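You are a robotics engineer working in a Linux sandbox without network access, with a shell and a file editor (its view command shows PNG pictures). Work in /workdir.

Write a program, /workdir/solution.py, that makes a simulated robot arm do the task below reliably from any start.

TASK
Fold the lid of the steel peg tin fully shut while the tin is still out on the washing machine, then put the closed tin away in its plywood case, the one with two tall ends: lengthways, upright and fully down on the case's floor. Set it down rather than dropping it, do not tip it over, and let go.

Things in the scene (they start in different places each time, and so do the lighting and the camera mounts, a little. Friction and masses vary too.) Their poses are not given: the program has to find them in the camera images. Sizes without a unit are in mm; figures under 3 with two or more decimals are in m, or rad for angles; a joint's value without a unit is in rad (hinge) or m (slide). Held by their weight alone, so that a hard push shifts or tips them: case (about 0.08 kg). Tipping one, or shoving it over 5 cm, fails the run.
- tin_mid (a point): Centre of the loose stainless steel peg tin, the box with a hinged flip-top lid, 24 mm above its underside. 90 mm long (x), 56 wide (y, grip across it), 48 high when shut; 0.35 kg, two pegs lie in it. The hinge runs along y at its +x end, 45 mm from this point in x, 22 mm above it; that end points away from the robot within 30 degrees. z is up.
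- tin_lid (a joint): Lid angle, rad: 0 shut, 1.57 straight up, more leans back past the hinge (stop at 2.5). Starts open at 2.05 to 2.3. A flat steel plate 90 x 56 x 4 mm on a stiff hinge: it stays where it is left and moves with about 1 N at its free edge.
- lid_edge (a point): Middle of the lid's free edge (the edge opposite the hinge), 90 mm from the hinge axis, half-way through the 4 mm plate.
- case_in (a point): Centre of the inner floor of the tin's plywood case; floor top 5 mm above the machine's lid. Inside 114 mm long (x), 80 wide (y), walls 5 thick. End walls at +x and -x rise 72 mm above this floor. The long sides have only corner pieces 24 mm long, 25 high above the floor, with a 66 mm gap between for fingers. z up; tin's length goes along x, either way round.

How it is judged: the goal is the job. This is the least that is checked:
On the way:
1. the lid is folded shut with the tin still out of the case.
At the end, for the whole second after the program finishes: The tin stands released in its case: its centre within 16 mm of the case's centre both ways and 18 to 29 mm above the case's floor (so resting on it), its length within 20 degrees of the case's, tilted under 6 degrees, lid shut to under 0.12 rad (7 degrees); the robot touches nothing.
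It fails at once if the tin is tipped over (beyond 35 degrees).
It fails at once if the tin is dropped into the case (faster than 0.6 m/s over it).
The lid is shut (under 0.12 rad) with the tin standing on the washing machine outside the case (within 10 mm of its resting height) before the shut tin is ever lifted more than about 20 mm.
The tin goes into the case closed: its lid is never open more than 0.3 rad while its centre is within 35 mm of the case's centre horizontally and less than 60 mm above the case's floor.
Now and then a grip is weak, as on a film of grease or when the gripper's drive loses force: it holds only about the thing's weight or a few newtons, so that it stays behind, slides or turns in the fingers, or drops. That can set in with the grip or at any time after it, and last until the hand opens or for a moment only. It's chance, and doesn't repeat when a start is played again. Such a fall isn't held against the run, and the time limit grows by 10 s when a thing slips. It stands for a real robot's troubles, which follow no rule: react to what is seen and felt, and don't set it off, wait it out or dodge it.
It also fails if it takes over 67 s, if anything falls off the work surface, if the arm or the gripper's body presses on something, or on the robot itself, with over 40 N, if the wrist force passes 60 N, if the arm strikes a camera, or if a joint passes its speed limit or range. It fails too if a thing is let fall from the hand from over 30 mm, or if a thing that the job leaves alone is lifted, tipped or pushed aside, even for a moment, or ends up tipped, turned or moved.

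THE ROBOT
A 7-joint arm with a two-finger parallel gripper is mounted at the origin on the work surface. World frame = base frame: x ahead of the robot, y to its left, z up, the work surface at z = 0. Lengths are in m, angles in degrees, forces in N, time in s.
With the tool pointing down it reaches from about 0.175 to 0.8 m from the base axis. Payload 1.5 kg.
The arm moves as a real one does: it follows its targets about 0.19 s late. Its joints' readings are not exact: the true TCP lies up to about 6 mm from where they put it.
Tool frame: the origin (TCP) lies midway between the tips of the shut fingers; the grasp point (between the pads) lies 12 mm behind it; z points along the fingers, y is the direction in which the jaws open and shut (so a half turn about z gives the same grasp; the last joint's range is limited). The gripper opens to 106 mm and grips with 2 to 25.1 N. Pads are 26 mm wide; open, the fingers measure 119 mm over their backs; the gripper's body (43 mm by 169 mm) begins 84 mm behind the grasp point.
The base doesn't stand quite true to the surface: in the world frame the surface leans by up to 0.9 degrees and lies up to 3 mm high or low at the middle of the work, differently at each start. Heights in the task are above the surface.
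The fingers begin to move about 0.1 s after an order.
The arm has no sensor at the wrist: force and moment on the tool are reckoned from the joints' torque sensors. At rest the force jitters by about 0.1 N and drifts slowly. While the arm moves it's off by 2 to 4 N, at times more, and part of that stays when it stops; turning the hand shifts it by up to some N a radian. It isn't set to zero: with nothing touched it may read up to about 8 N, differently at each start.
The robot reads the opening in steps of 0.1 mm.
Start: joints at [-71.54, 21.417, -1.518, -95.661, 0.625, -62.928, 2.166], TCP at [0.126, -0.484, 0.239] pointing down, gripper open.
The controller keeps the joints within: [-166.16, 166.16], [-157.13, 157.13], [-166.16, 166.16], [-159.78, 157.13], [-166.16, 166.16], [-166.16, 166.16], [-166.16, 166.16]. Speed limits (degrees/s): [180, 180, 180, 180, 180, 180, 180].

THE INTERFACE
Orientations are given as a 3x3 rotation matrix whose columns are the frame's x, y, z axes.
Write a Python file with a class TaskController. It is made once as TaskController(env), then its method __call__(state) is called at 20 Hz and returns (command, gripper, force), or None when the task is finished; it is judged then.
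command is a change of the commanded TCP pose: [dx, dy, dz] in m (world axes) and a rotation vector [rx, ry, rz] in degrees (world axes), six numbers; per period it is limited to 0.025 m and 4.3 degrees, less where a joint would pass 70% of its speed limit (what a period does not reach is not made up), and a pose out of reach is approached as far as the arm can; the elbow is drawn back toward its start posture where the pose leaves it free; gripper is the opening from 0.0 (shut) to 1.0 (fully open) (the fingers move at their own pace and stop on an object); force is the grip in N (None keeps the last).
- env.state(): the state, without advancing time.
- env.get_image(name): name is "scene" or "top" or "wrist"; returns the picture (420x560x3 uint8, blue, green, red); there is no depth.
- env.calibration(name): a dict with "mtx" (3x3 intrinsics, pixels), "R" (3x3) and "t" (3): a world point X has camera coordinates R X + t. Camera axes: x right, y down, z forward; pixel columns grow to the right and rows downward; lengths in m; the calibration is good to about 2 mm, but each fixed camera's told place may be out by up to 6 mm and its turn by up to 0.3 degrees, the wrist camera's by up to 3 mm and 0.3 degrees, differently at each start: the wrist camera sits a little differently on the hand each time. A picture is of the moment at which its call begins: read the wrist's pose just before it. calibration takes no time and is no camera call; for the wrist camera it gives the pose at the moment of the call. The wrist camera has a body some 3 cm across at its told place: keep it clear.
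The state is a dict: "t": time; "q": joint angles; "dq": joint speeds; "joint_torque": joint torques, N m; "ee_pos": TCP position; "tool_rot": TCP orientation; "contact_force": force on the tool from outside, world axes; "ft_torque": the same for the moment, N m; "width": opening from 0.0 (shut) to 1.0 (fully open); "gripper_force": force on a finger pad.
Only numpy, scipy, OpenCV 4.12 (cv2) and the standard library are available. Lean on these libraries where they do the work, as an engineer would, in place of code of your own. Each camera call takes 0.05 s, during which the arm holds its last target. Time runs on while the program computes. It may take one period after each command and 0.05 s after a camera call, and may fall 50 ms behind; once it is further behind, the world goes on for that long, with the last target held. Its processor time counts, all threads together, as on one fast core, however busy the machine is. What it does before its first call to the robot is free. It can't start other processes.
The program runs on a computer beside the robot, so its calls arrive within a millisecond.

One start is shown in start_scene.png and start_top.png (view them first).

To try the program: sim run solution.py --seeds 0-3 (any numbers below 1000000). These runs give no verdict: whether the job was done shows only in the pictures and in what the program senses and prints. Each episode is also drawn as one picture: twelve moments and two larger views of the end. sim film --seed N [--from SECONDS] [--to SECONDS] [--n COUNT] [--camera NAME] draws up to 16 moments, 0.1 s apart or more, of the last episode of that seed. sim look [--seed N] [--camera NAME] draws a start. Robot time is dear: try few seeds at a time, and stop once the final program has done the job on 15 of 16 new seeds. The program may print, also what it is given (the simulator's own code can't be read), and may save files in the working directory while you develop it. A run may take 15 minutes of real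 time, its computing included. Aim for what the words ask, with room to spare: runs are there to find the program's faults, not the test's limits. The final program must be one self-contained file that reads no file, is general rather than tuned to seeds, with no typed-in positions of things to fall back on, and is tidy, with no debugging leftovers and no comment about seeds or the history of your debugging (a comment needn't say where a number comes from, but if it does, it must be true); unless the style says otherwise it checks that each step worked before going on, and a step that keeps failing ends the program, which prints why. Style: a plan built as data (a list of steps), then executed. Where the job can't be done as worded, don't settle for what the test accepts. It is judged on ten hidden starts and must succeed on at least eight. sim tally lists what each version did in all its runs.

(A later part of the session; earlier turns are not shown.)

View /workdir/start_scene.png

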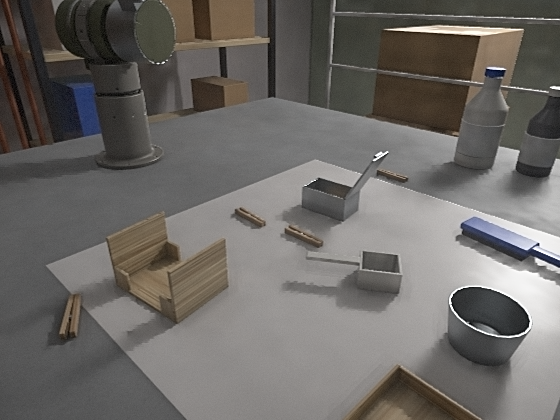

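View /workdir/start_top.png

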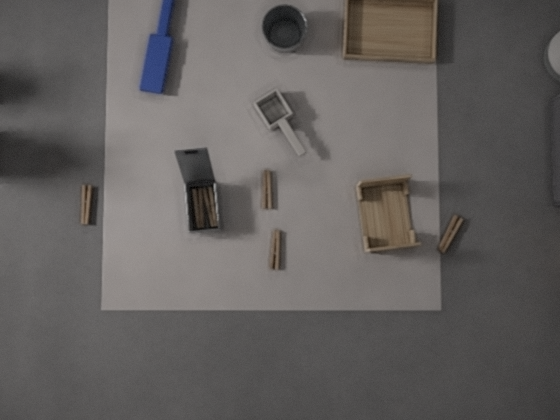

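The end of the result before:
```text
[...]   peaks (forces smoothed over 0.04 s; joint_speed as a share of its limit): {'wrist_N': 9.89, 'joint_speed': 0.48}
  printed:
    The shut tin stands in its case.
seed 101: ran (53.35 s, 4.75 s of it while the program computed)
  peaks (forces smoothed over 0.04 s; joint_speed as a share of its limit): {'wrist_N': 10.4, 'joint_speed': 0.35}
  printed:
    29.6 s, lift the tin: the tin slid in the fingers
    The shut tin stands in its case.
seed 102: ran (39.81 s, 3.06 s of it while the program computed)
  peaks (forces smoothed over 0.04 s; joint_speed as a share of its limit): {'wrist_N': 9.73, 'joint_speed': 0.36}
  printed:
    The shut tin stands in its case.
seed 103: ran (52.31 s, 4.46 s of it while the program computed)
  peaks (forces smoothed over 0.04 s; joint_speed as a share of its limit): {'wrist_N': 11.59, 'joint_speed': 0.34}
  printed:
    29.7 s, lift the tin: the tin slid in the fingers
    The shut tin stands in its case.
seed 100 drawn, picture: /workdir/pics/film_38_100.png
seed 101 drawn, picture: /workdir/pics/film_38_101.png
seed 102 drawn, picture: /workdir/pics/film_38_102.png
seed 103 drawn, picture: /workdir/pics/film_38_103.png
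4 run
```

```bash
cd /workdir; cat > ends.py <<'E'
import cv2,sys,glob,numpy as np,dbg,os
ims=[]
for s in sys.argv[1:]:
    f=max(glob.glob(f'pics/film_*_{s}.png'),key=os.path.getmtime);im=cv2.imread(f)
    a=np.hstack([im[675:,130:520],im[675:,650:1150],cv2.resize(im[450:675,900:],None,fx=2,fy=2)]);cv2.putText(a,s,(5,20),0,.7,(0,255,255),2);ims.append(a)
cv2.imwrite('m.png',dbg.grid(ims,1))
E
python3 ends.py 100 101 102 103; sim tally | tail -2
```

View /workdir/m.png

```text
version 8, devf.py: 5 runs, on seeds 13-17; peak wrist force 14 N, highest fall 12 mm, largest shift of a thing to be left alone 10 mm
version 9, solution.py as it stands: 4 runs, on seeds 100-103; peak wrist force 12 N, highest fall 0 mm, largest shift of a thing to be left alone 0 mm
```

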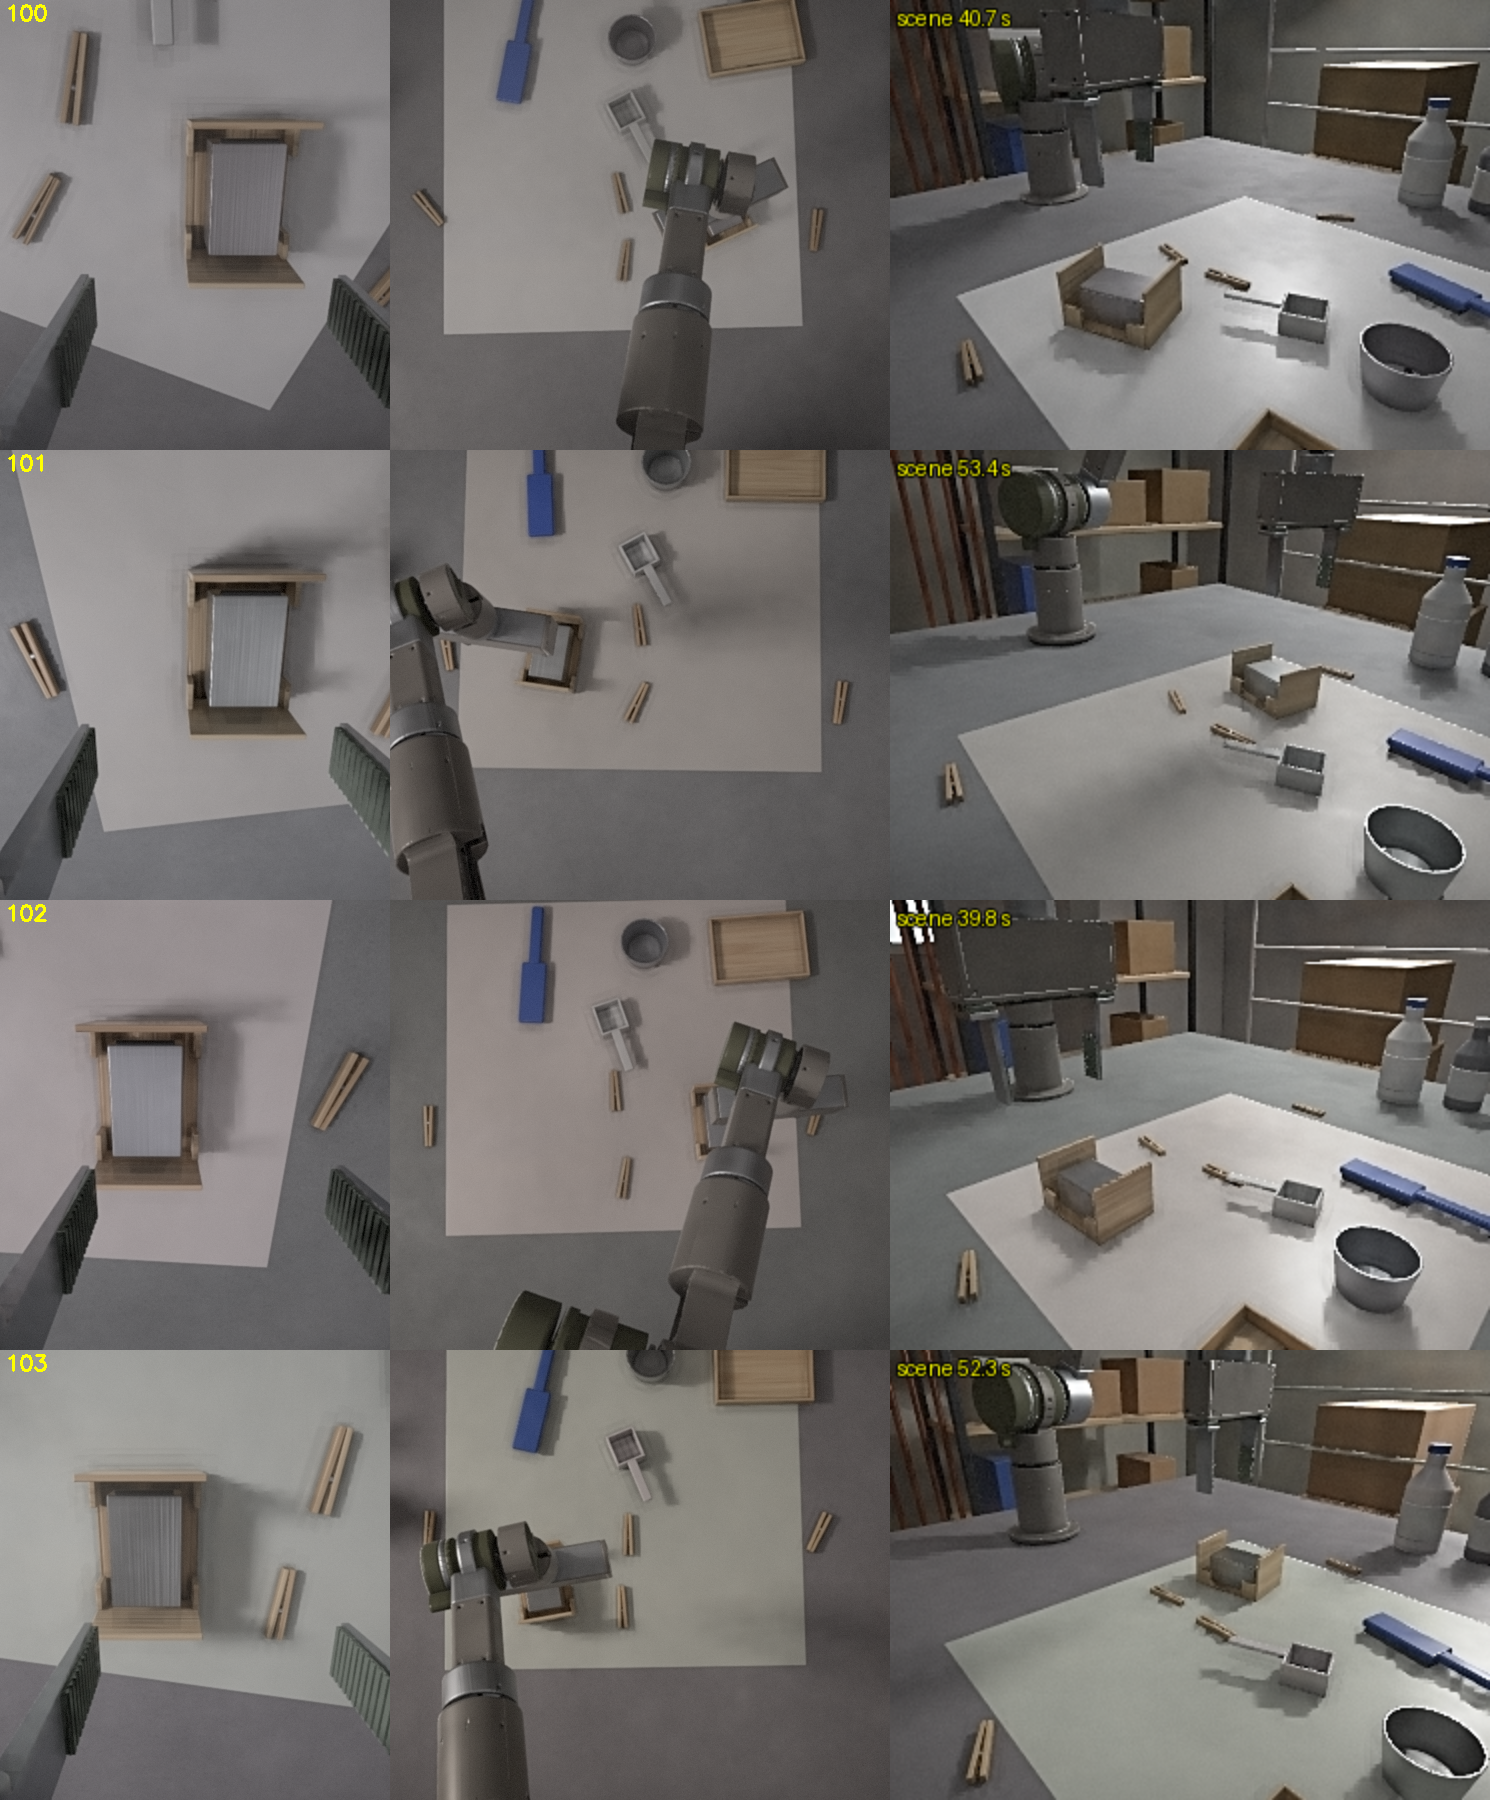

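```bash
cd /workdir; sim run solution.py --seeds 104-109 | grep -v drawn; python3 ends.py 104 105 106 107 108 109; sim tally | tail -1
```

View /workdir/m.png

```text
seed 104: ran (40.65 s, 3.35 s of it while the program computed)
  peaks (forces smoothed over 0.04 s; joint_speed as a share of its limit): {'wrist_N': 9.87, 'joint_speed': 0.32}
  printed:
    The shut tin stands in its case.
seed 105: ran (40.66 s, 3.21 s of it while the program computed)
  peaks (forces smoothed over 0.04 s; joint_speed as a share of its limit): {'wrist_N': 10.54, 'joint_speed': 0.38}
  printed:
    The shut tin stands in its case.
seed 106: ran (43.41 s, 5.51 s of it while the program computed)
  peaks (forces smoothed over 0.04 s; joint_speed as a share of its limit): {'wrist_N': 10.15, 'joint_speed': 0.37}
  printed:
    34.5 s, set the tin down: the tin slid in the fingers
    The shut tin stands in its case.
seed 107: ran (41.67 s, 3.37 s of it while the program computed)
  peaks (forces smoothed over 0.04 s; joint_speed as a share of its limit): {'wrist_N': 11.02, 'joint_speed': 0.42}
  printed:
    The shut tin stands in its case.
seed 108: ran (41.4 s, 3.15 s of it while the program computed)
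  peaks (forces smoothed over 0.04 s; joint_speed as a share of its limit): {'wrist_N': 10.81, 'joint_speed': 0.37}
  printed:
    The shut tin stands in its case.
seed 109: ran (42.53 s, 3.17 s of it while the program computed)
  peaks (forces smoothed over 0.04 s; joint_speed as a share of its limit): {'wrist_N': 11.64, 'joint_speed': 0.46}
  printed:
    The shut tin stands in its case.
6 run
version 9, solution.py as it stands: 10 runs, on seeds 100-109; peak wrist force 12 N, highest fall 0 mm, largest shift of a thing to be left alone 0 mm
```

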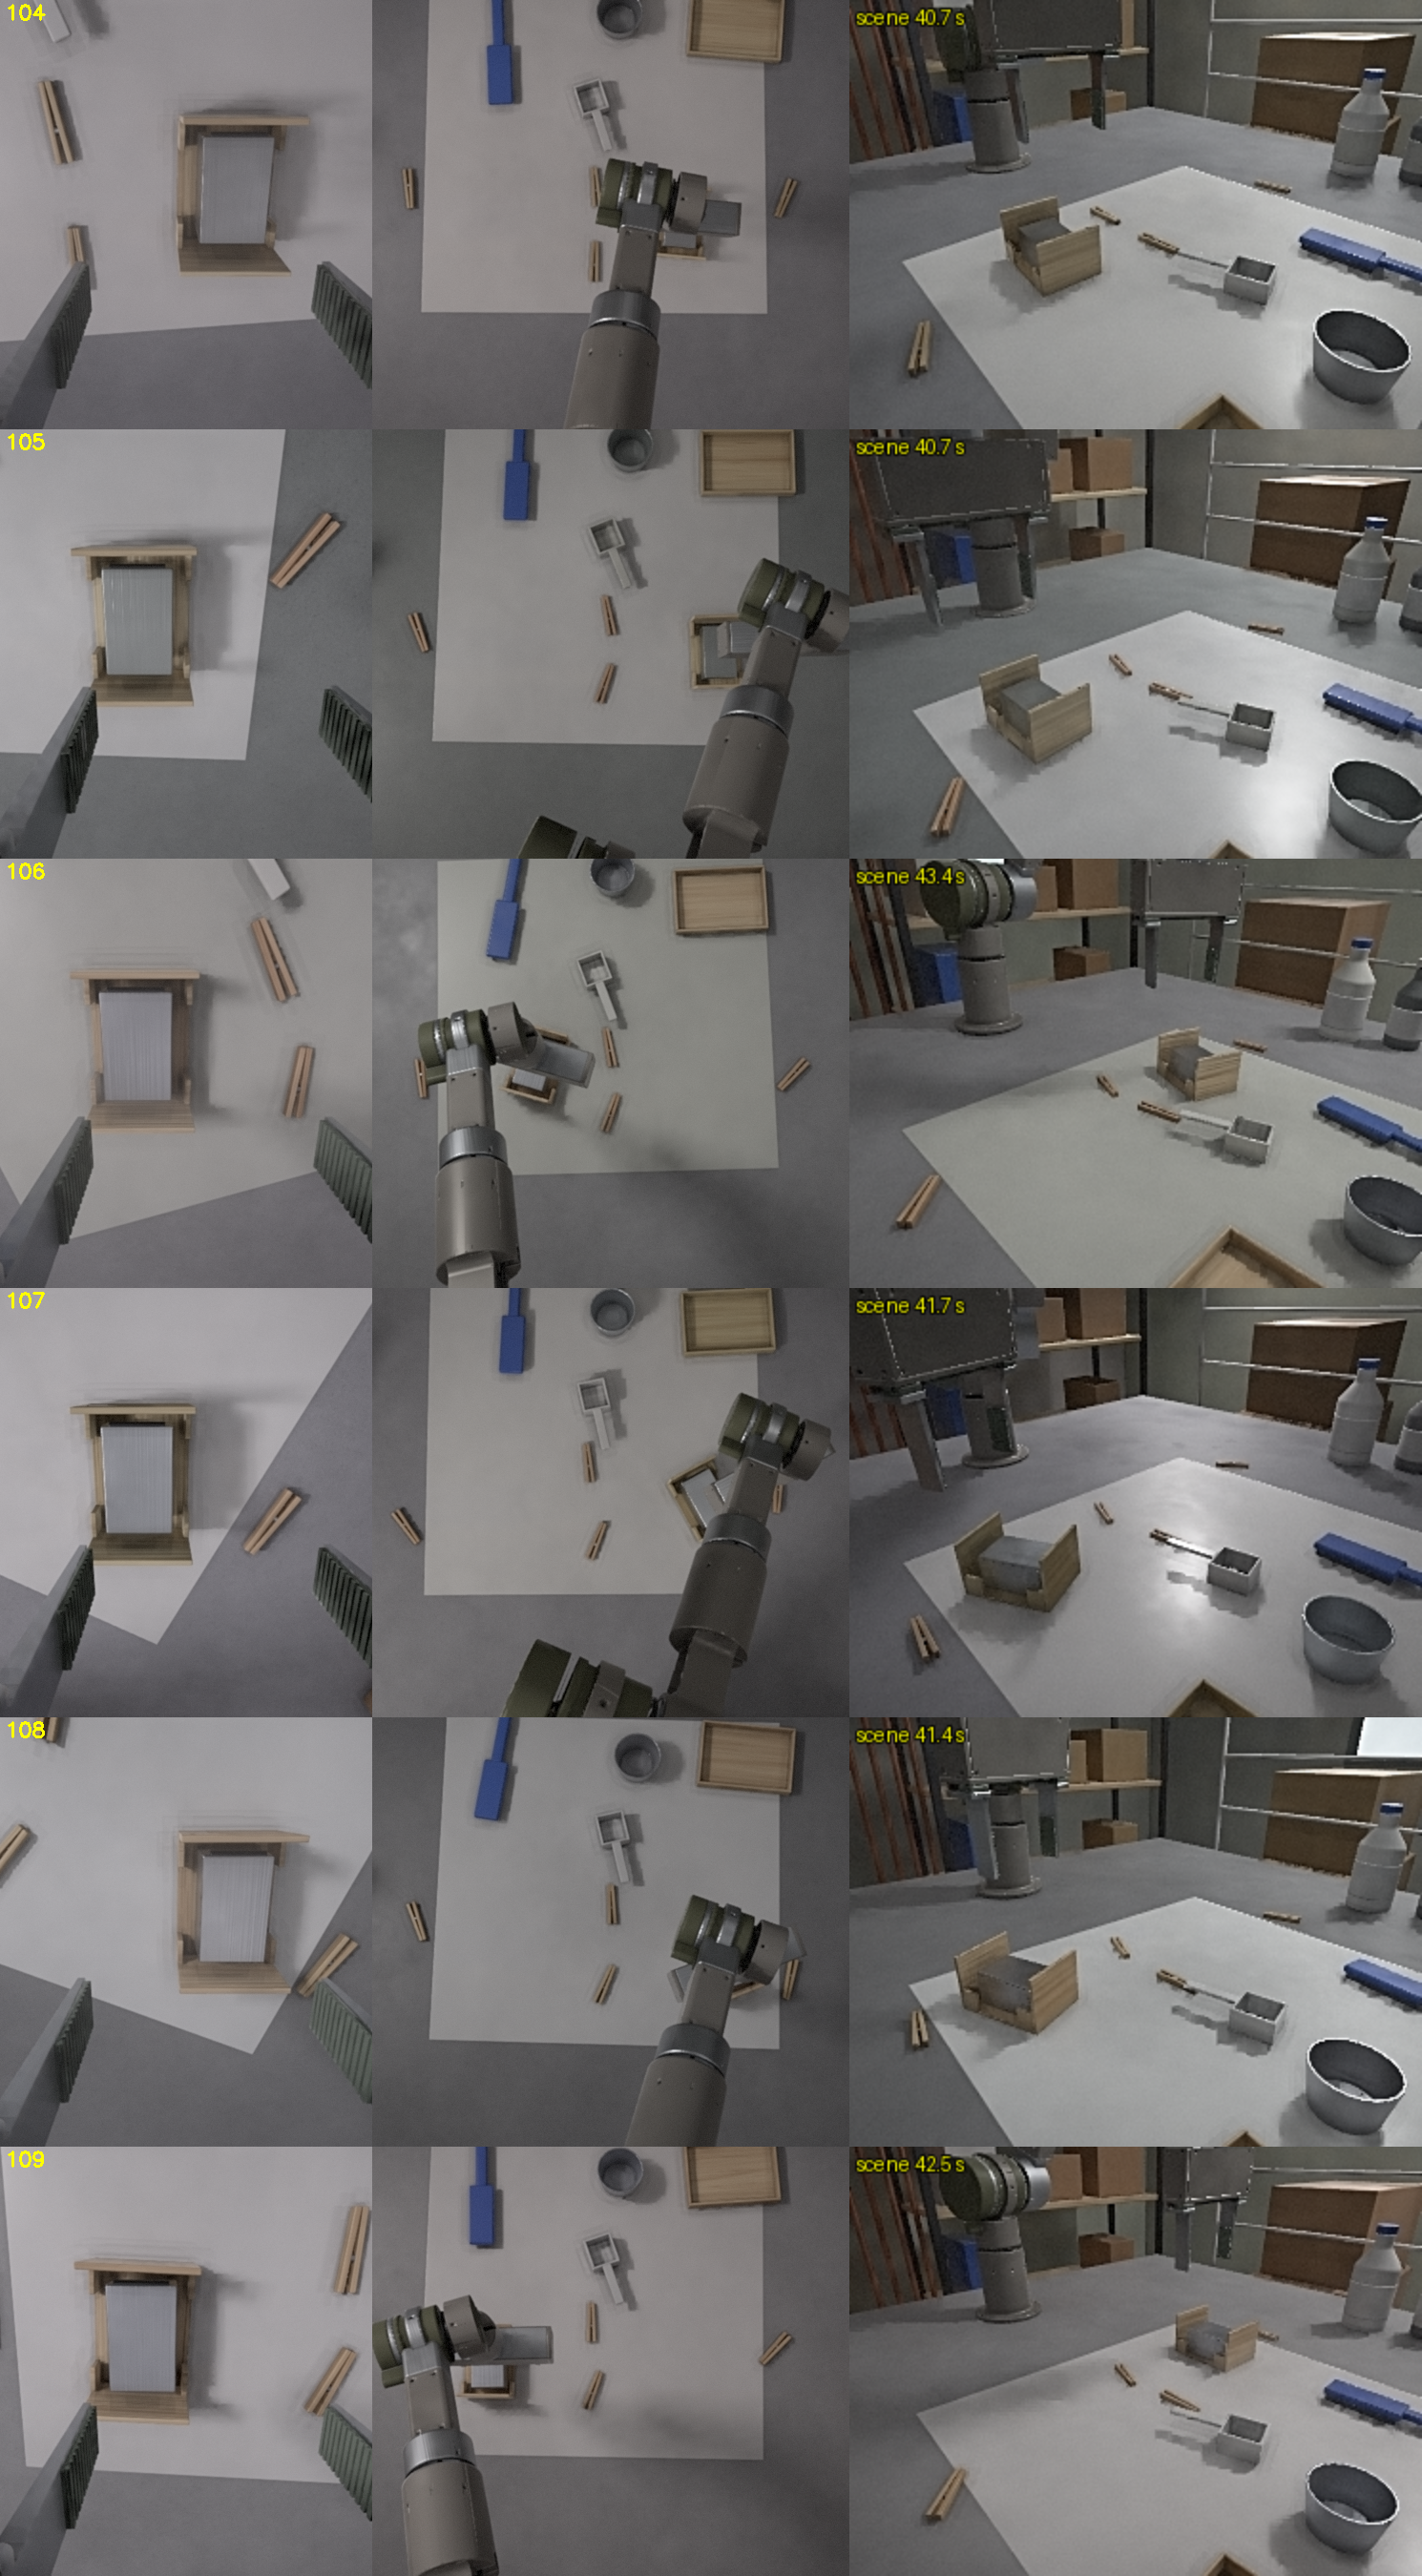

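```bash
cd /workdir; sim run solution.py --seeds 110-115 | grep -v drawn; python3 ends.py 110 111 112 113 114 115; sim tally | tail -1
```

View /workdir/m.png

```text
seed 110: ran (41.14 s, 3.19 s of it while the program computed)
  peaks (forces smoothed over 0.04 s; joint_speed as a share of its limit): {'wrist_N': 8.69, 'joint_speed': 0.37}
  printed:
    The shut tin stands in its case.
seed 111: ran (40.18 s, 3.12 s of it while the program computed)
  peaks (forces smoothed over 0.04 s; joint_speed as a share of its limit): {'wrist_N': 13.41, 'joint_speed': 0.41}
  printed:
    The shut tin stands in its case.
seed 112: ran (40.63 s, 3.08 s of it while the program computed)
  peaks (forces smoothed over 0.04 s; joint_speed as a share of its limit): {'wrist_N': 13.58, 'joint_speed': 0.34}
  printed:
    The shut tin stands in its case.
seed 113: ran (39.25 s, 2.8 s of it while the program computed)
  peaks (forces smoothed over 0.04 s; joint_speed as a share of its limit): {'wrist_N': 12.41, 'joint_speed': 0.4}
  printed:
    The shut tin stands in its case.
seed 114: ran (40.46 s, 3.31 s of it while the program computed)
  peaks (forces smoothed over 0.04 s; joint_speed as a share of its limit): {'wrist_N': 10.5, 'joint_speed': 0.41}
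  printed:
    The shut tin stands in its case.
seed 115: ran (42.05 s, 3.15 s of it while the program computed)
  peaks (forces smoothed over 0.04 s; joint_speed as a share of its limit): {'wrist_N': 11.68, 'joint_speed': 0.47}
  printed:
    The shut tin stands in its case.
6 run
version 9, solution.py as it stands: 16 runs, on seeds 100-115; peak wrist force 14 N, highest fall 0 mm, largest shift of a thing to be left alone 0 mm
```

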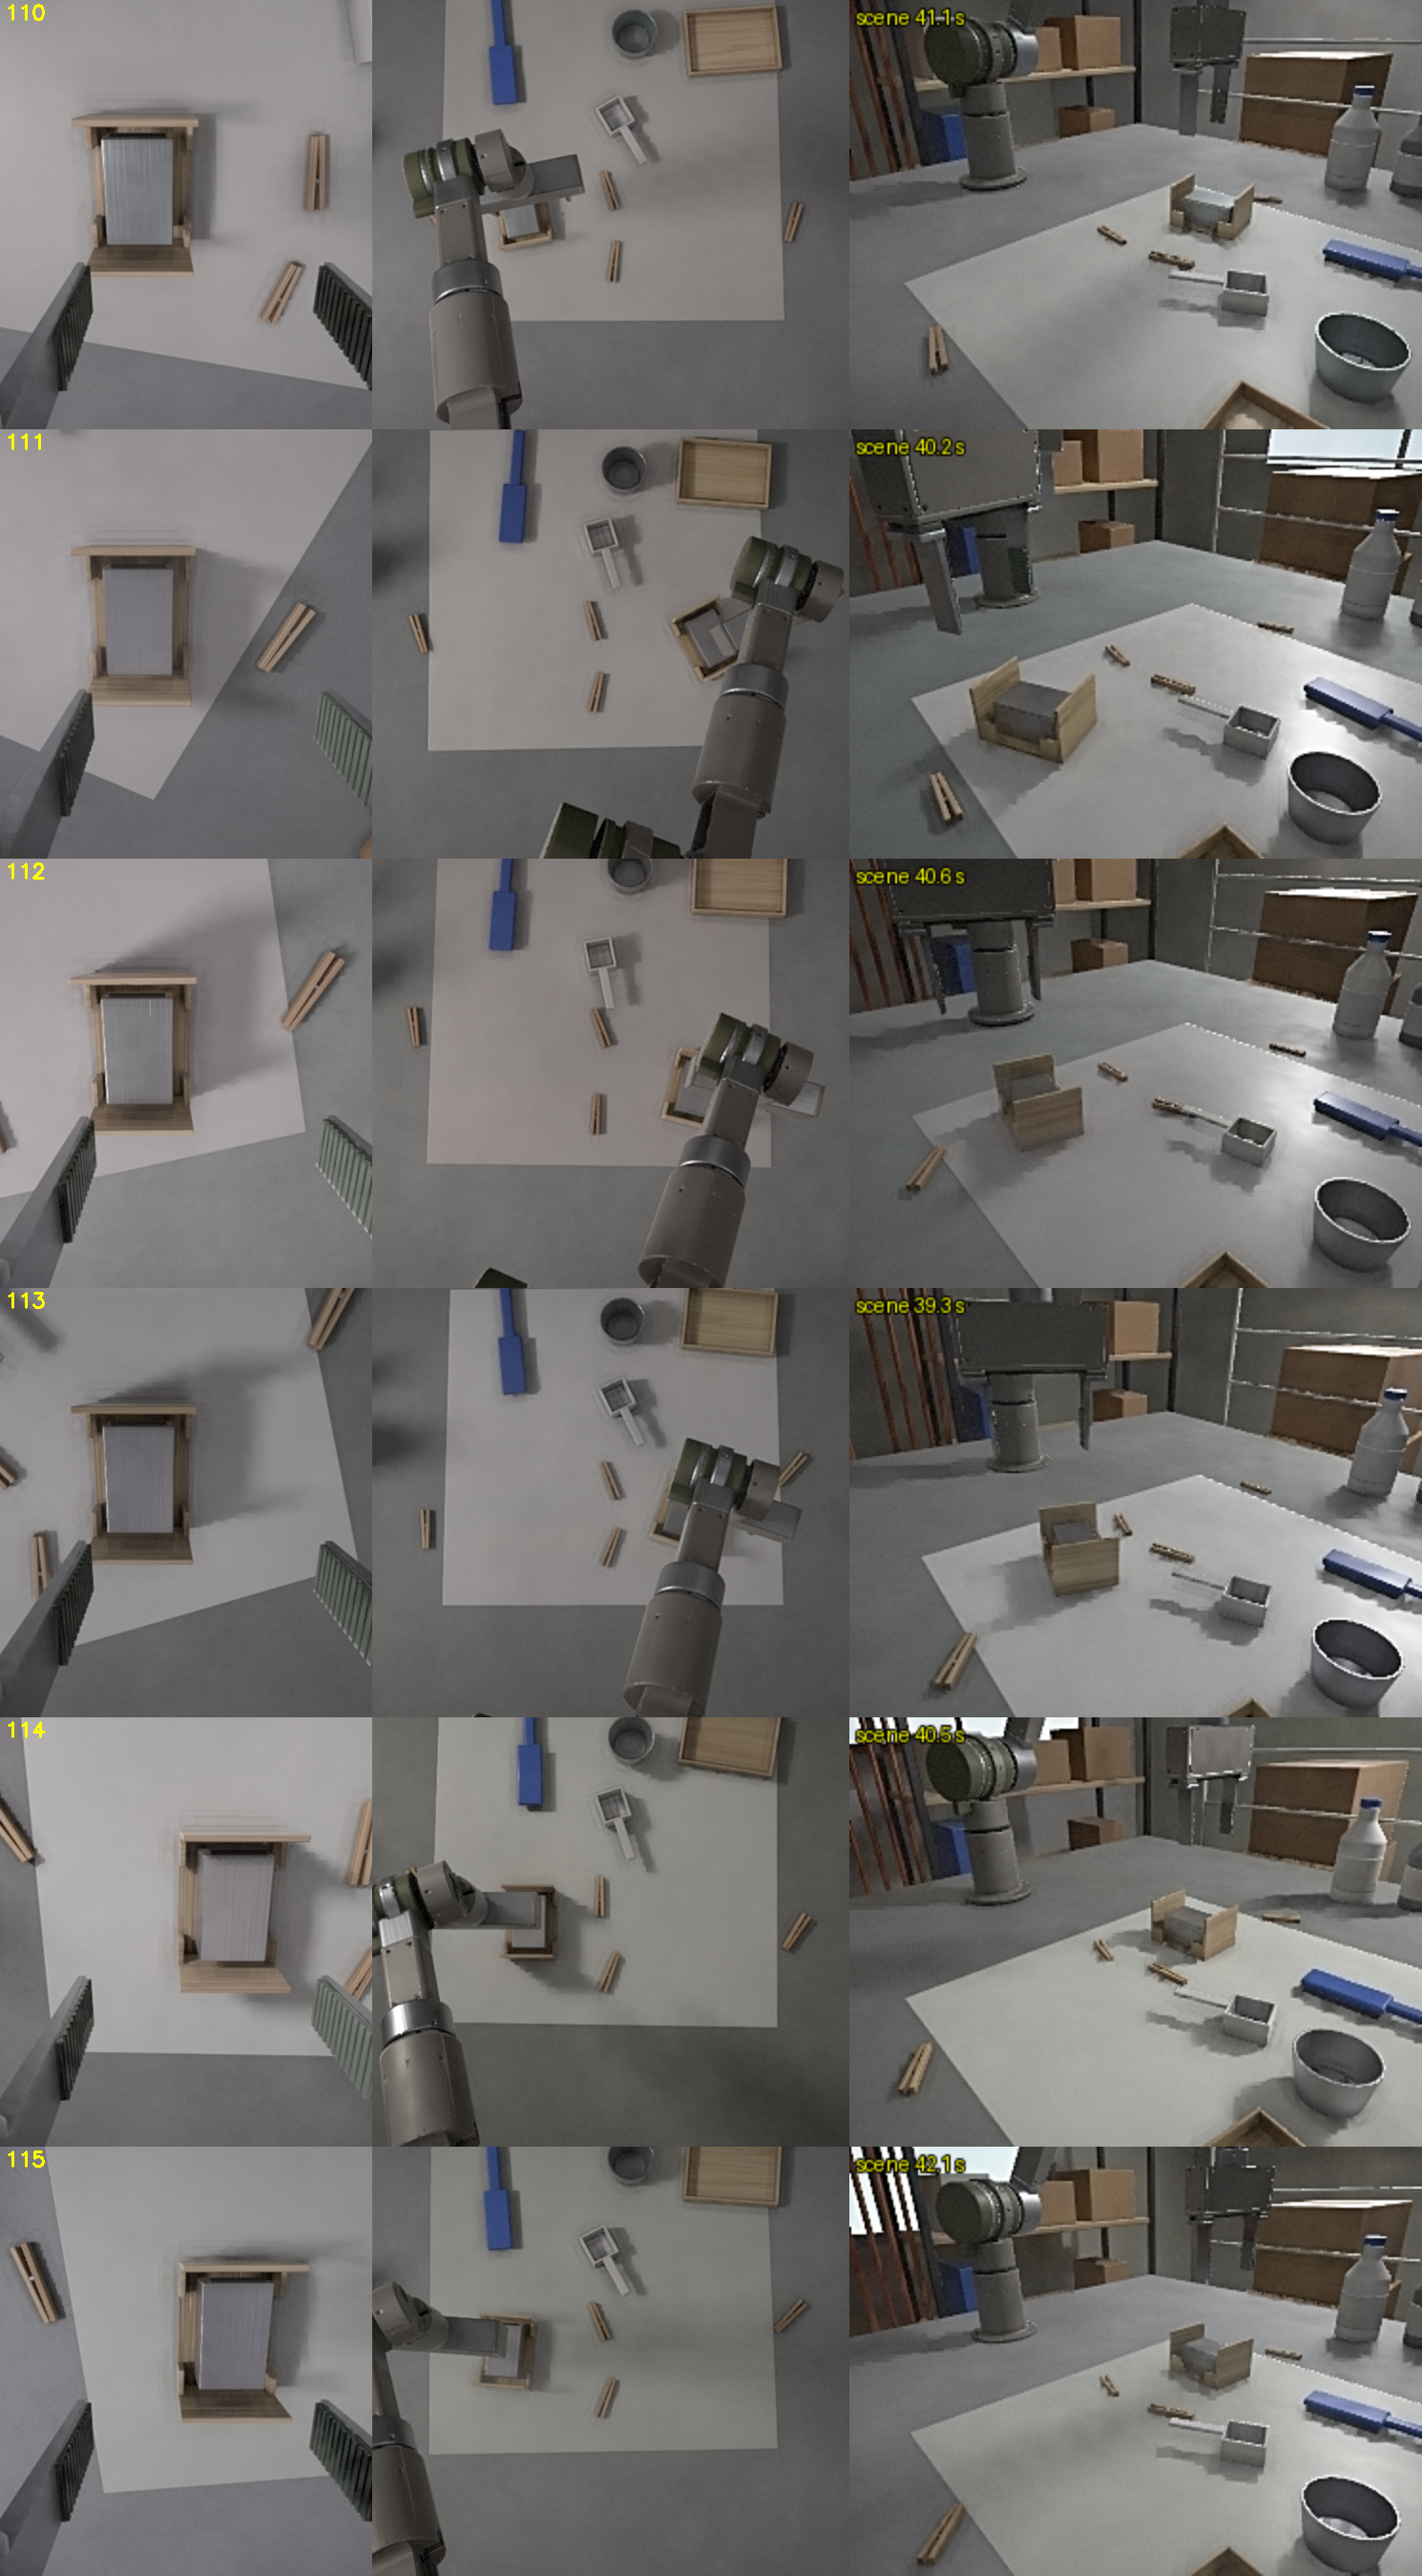

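```bash
cd /workdir; mkdir -p dev_files; mv t[0-9]*.py vis.py ctl.py wrap.py inject.py dev.py devf.py dbg.py show.py lg.py kin.py ends.py probe0.py faults.txt m.png m2.png data old dev_files/; rm -rf __pycache__; grep -niE "seed|open\(|pickle|debug|print" solution.py; wc -l solution.py; sim tally | tail -1; ls
```

```text
731:            print(f"while putting the tin down: {failure}")
774:            print(f"{job.arm.state['t']:.1f} s, {step.name}: {failure}")
781:                print(f"Giving up, since the recovery failed too: {setback}")
784:                print(f"Giving up, with no tries or time left to {step.name}: {failure}")
787:    print("The shut tin stands in its case.")
801 solution.py
version 9, solution.py as it stands: 16 runs, on seeds 100-115; peak wrist force 14 N, highest fall 0 mm, largest shift of a thing to be left alone 0 mm
dev_files
pics
solution.py
start_scene.png
start_top.png
```

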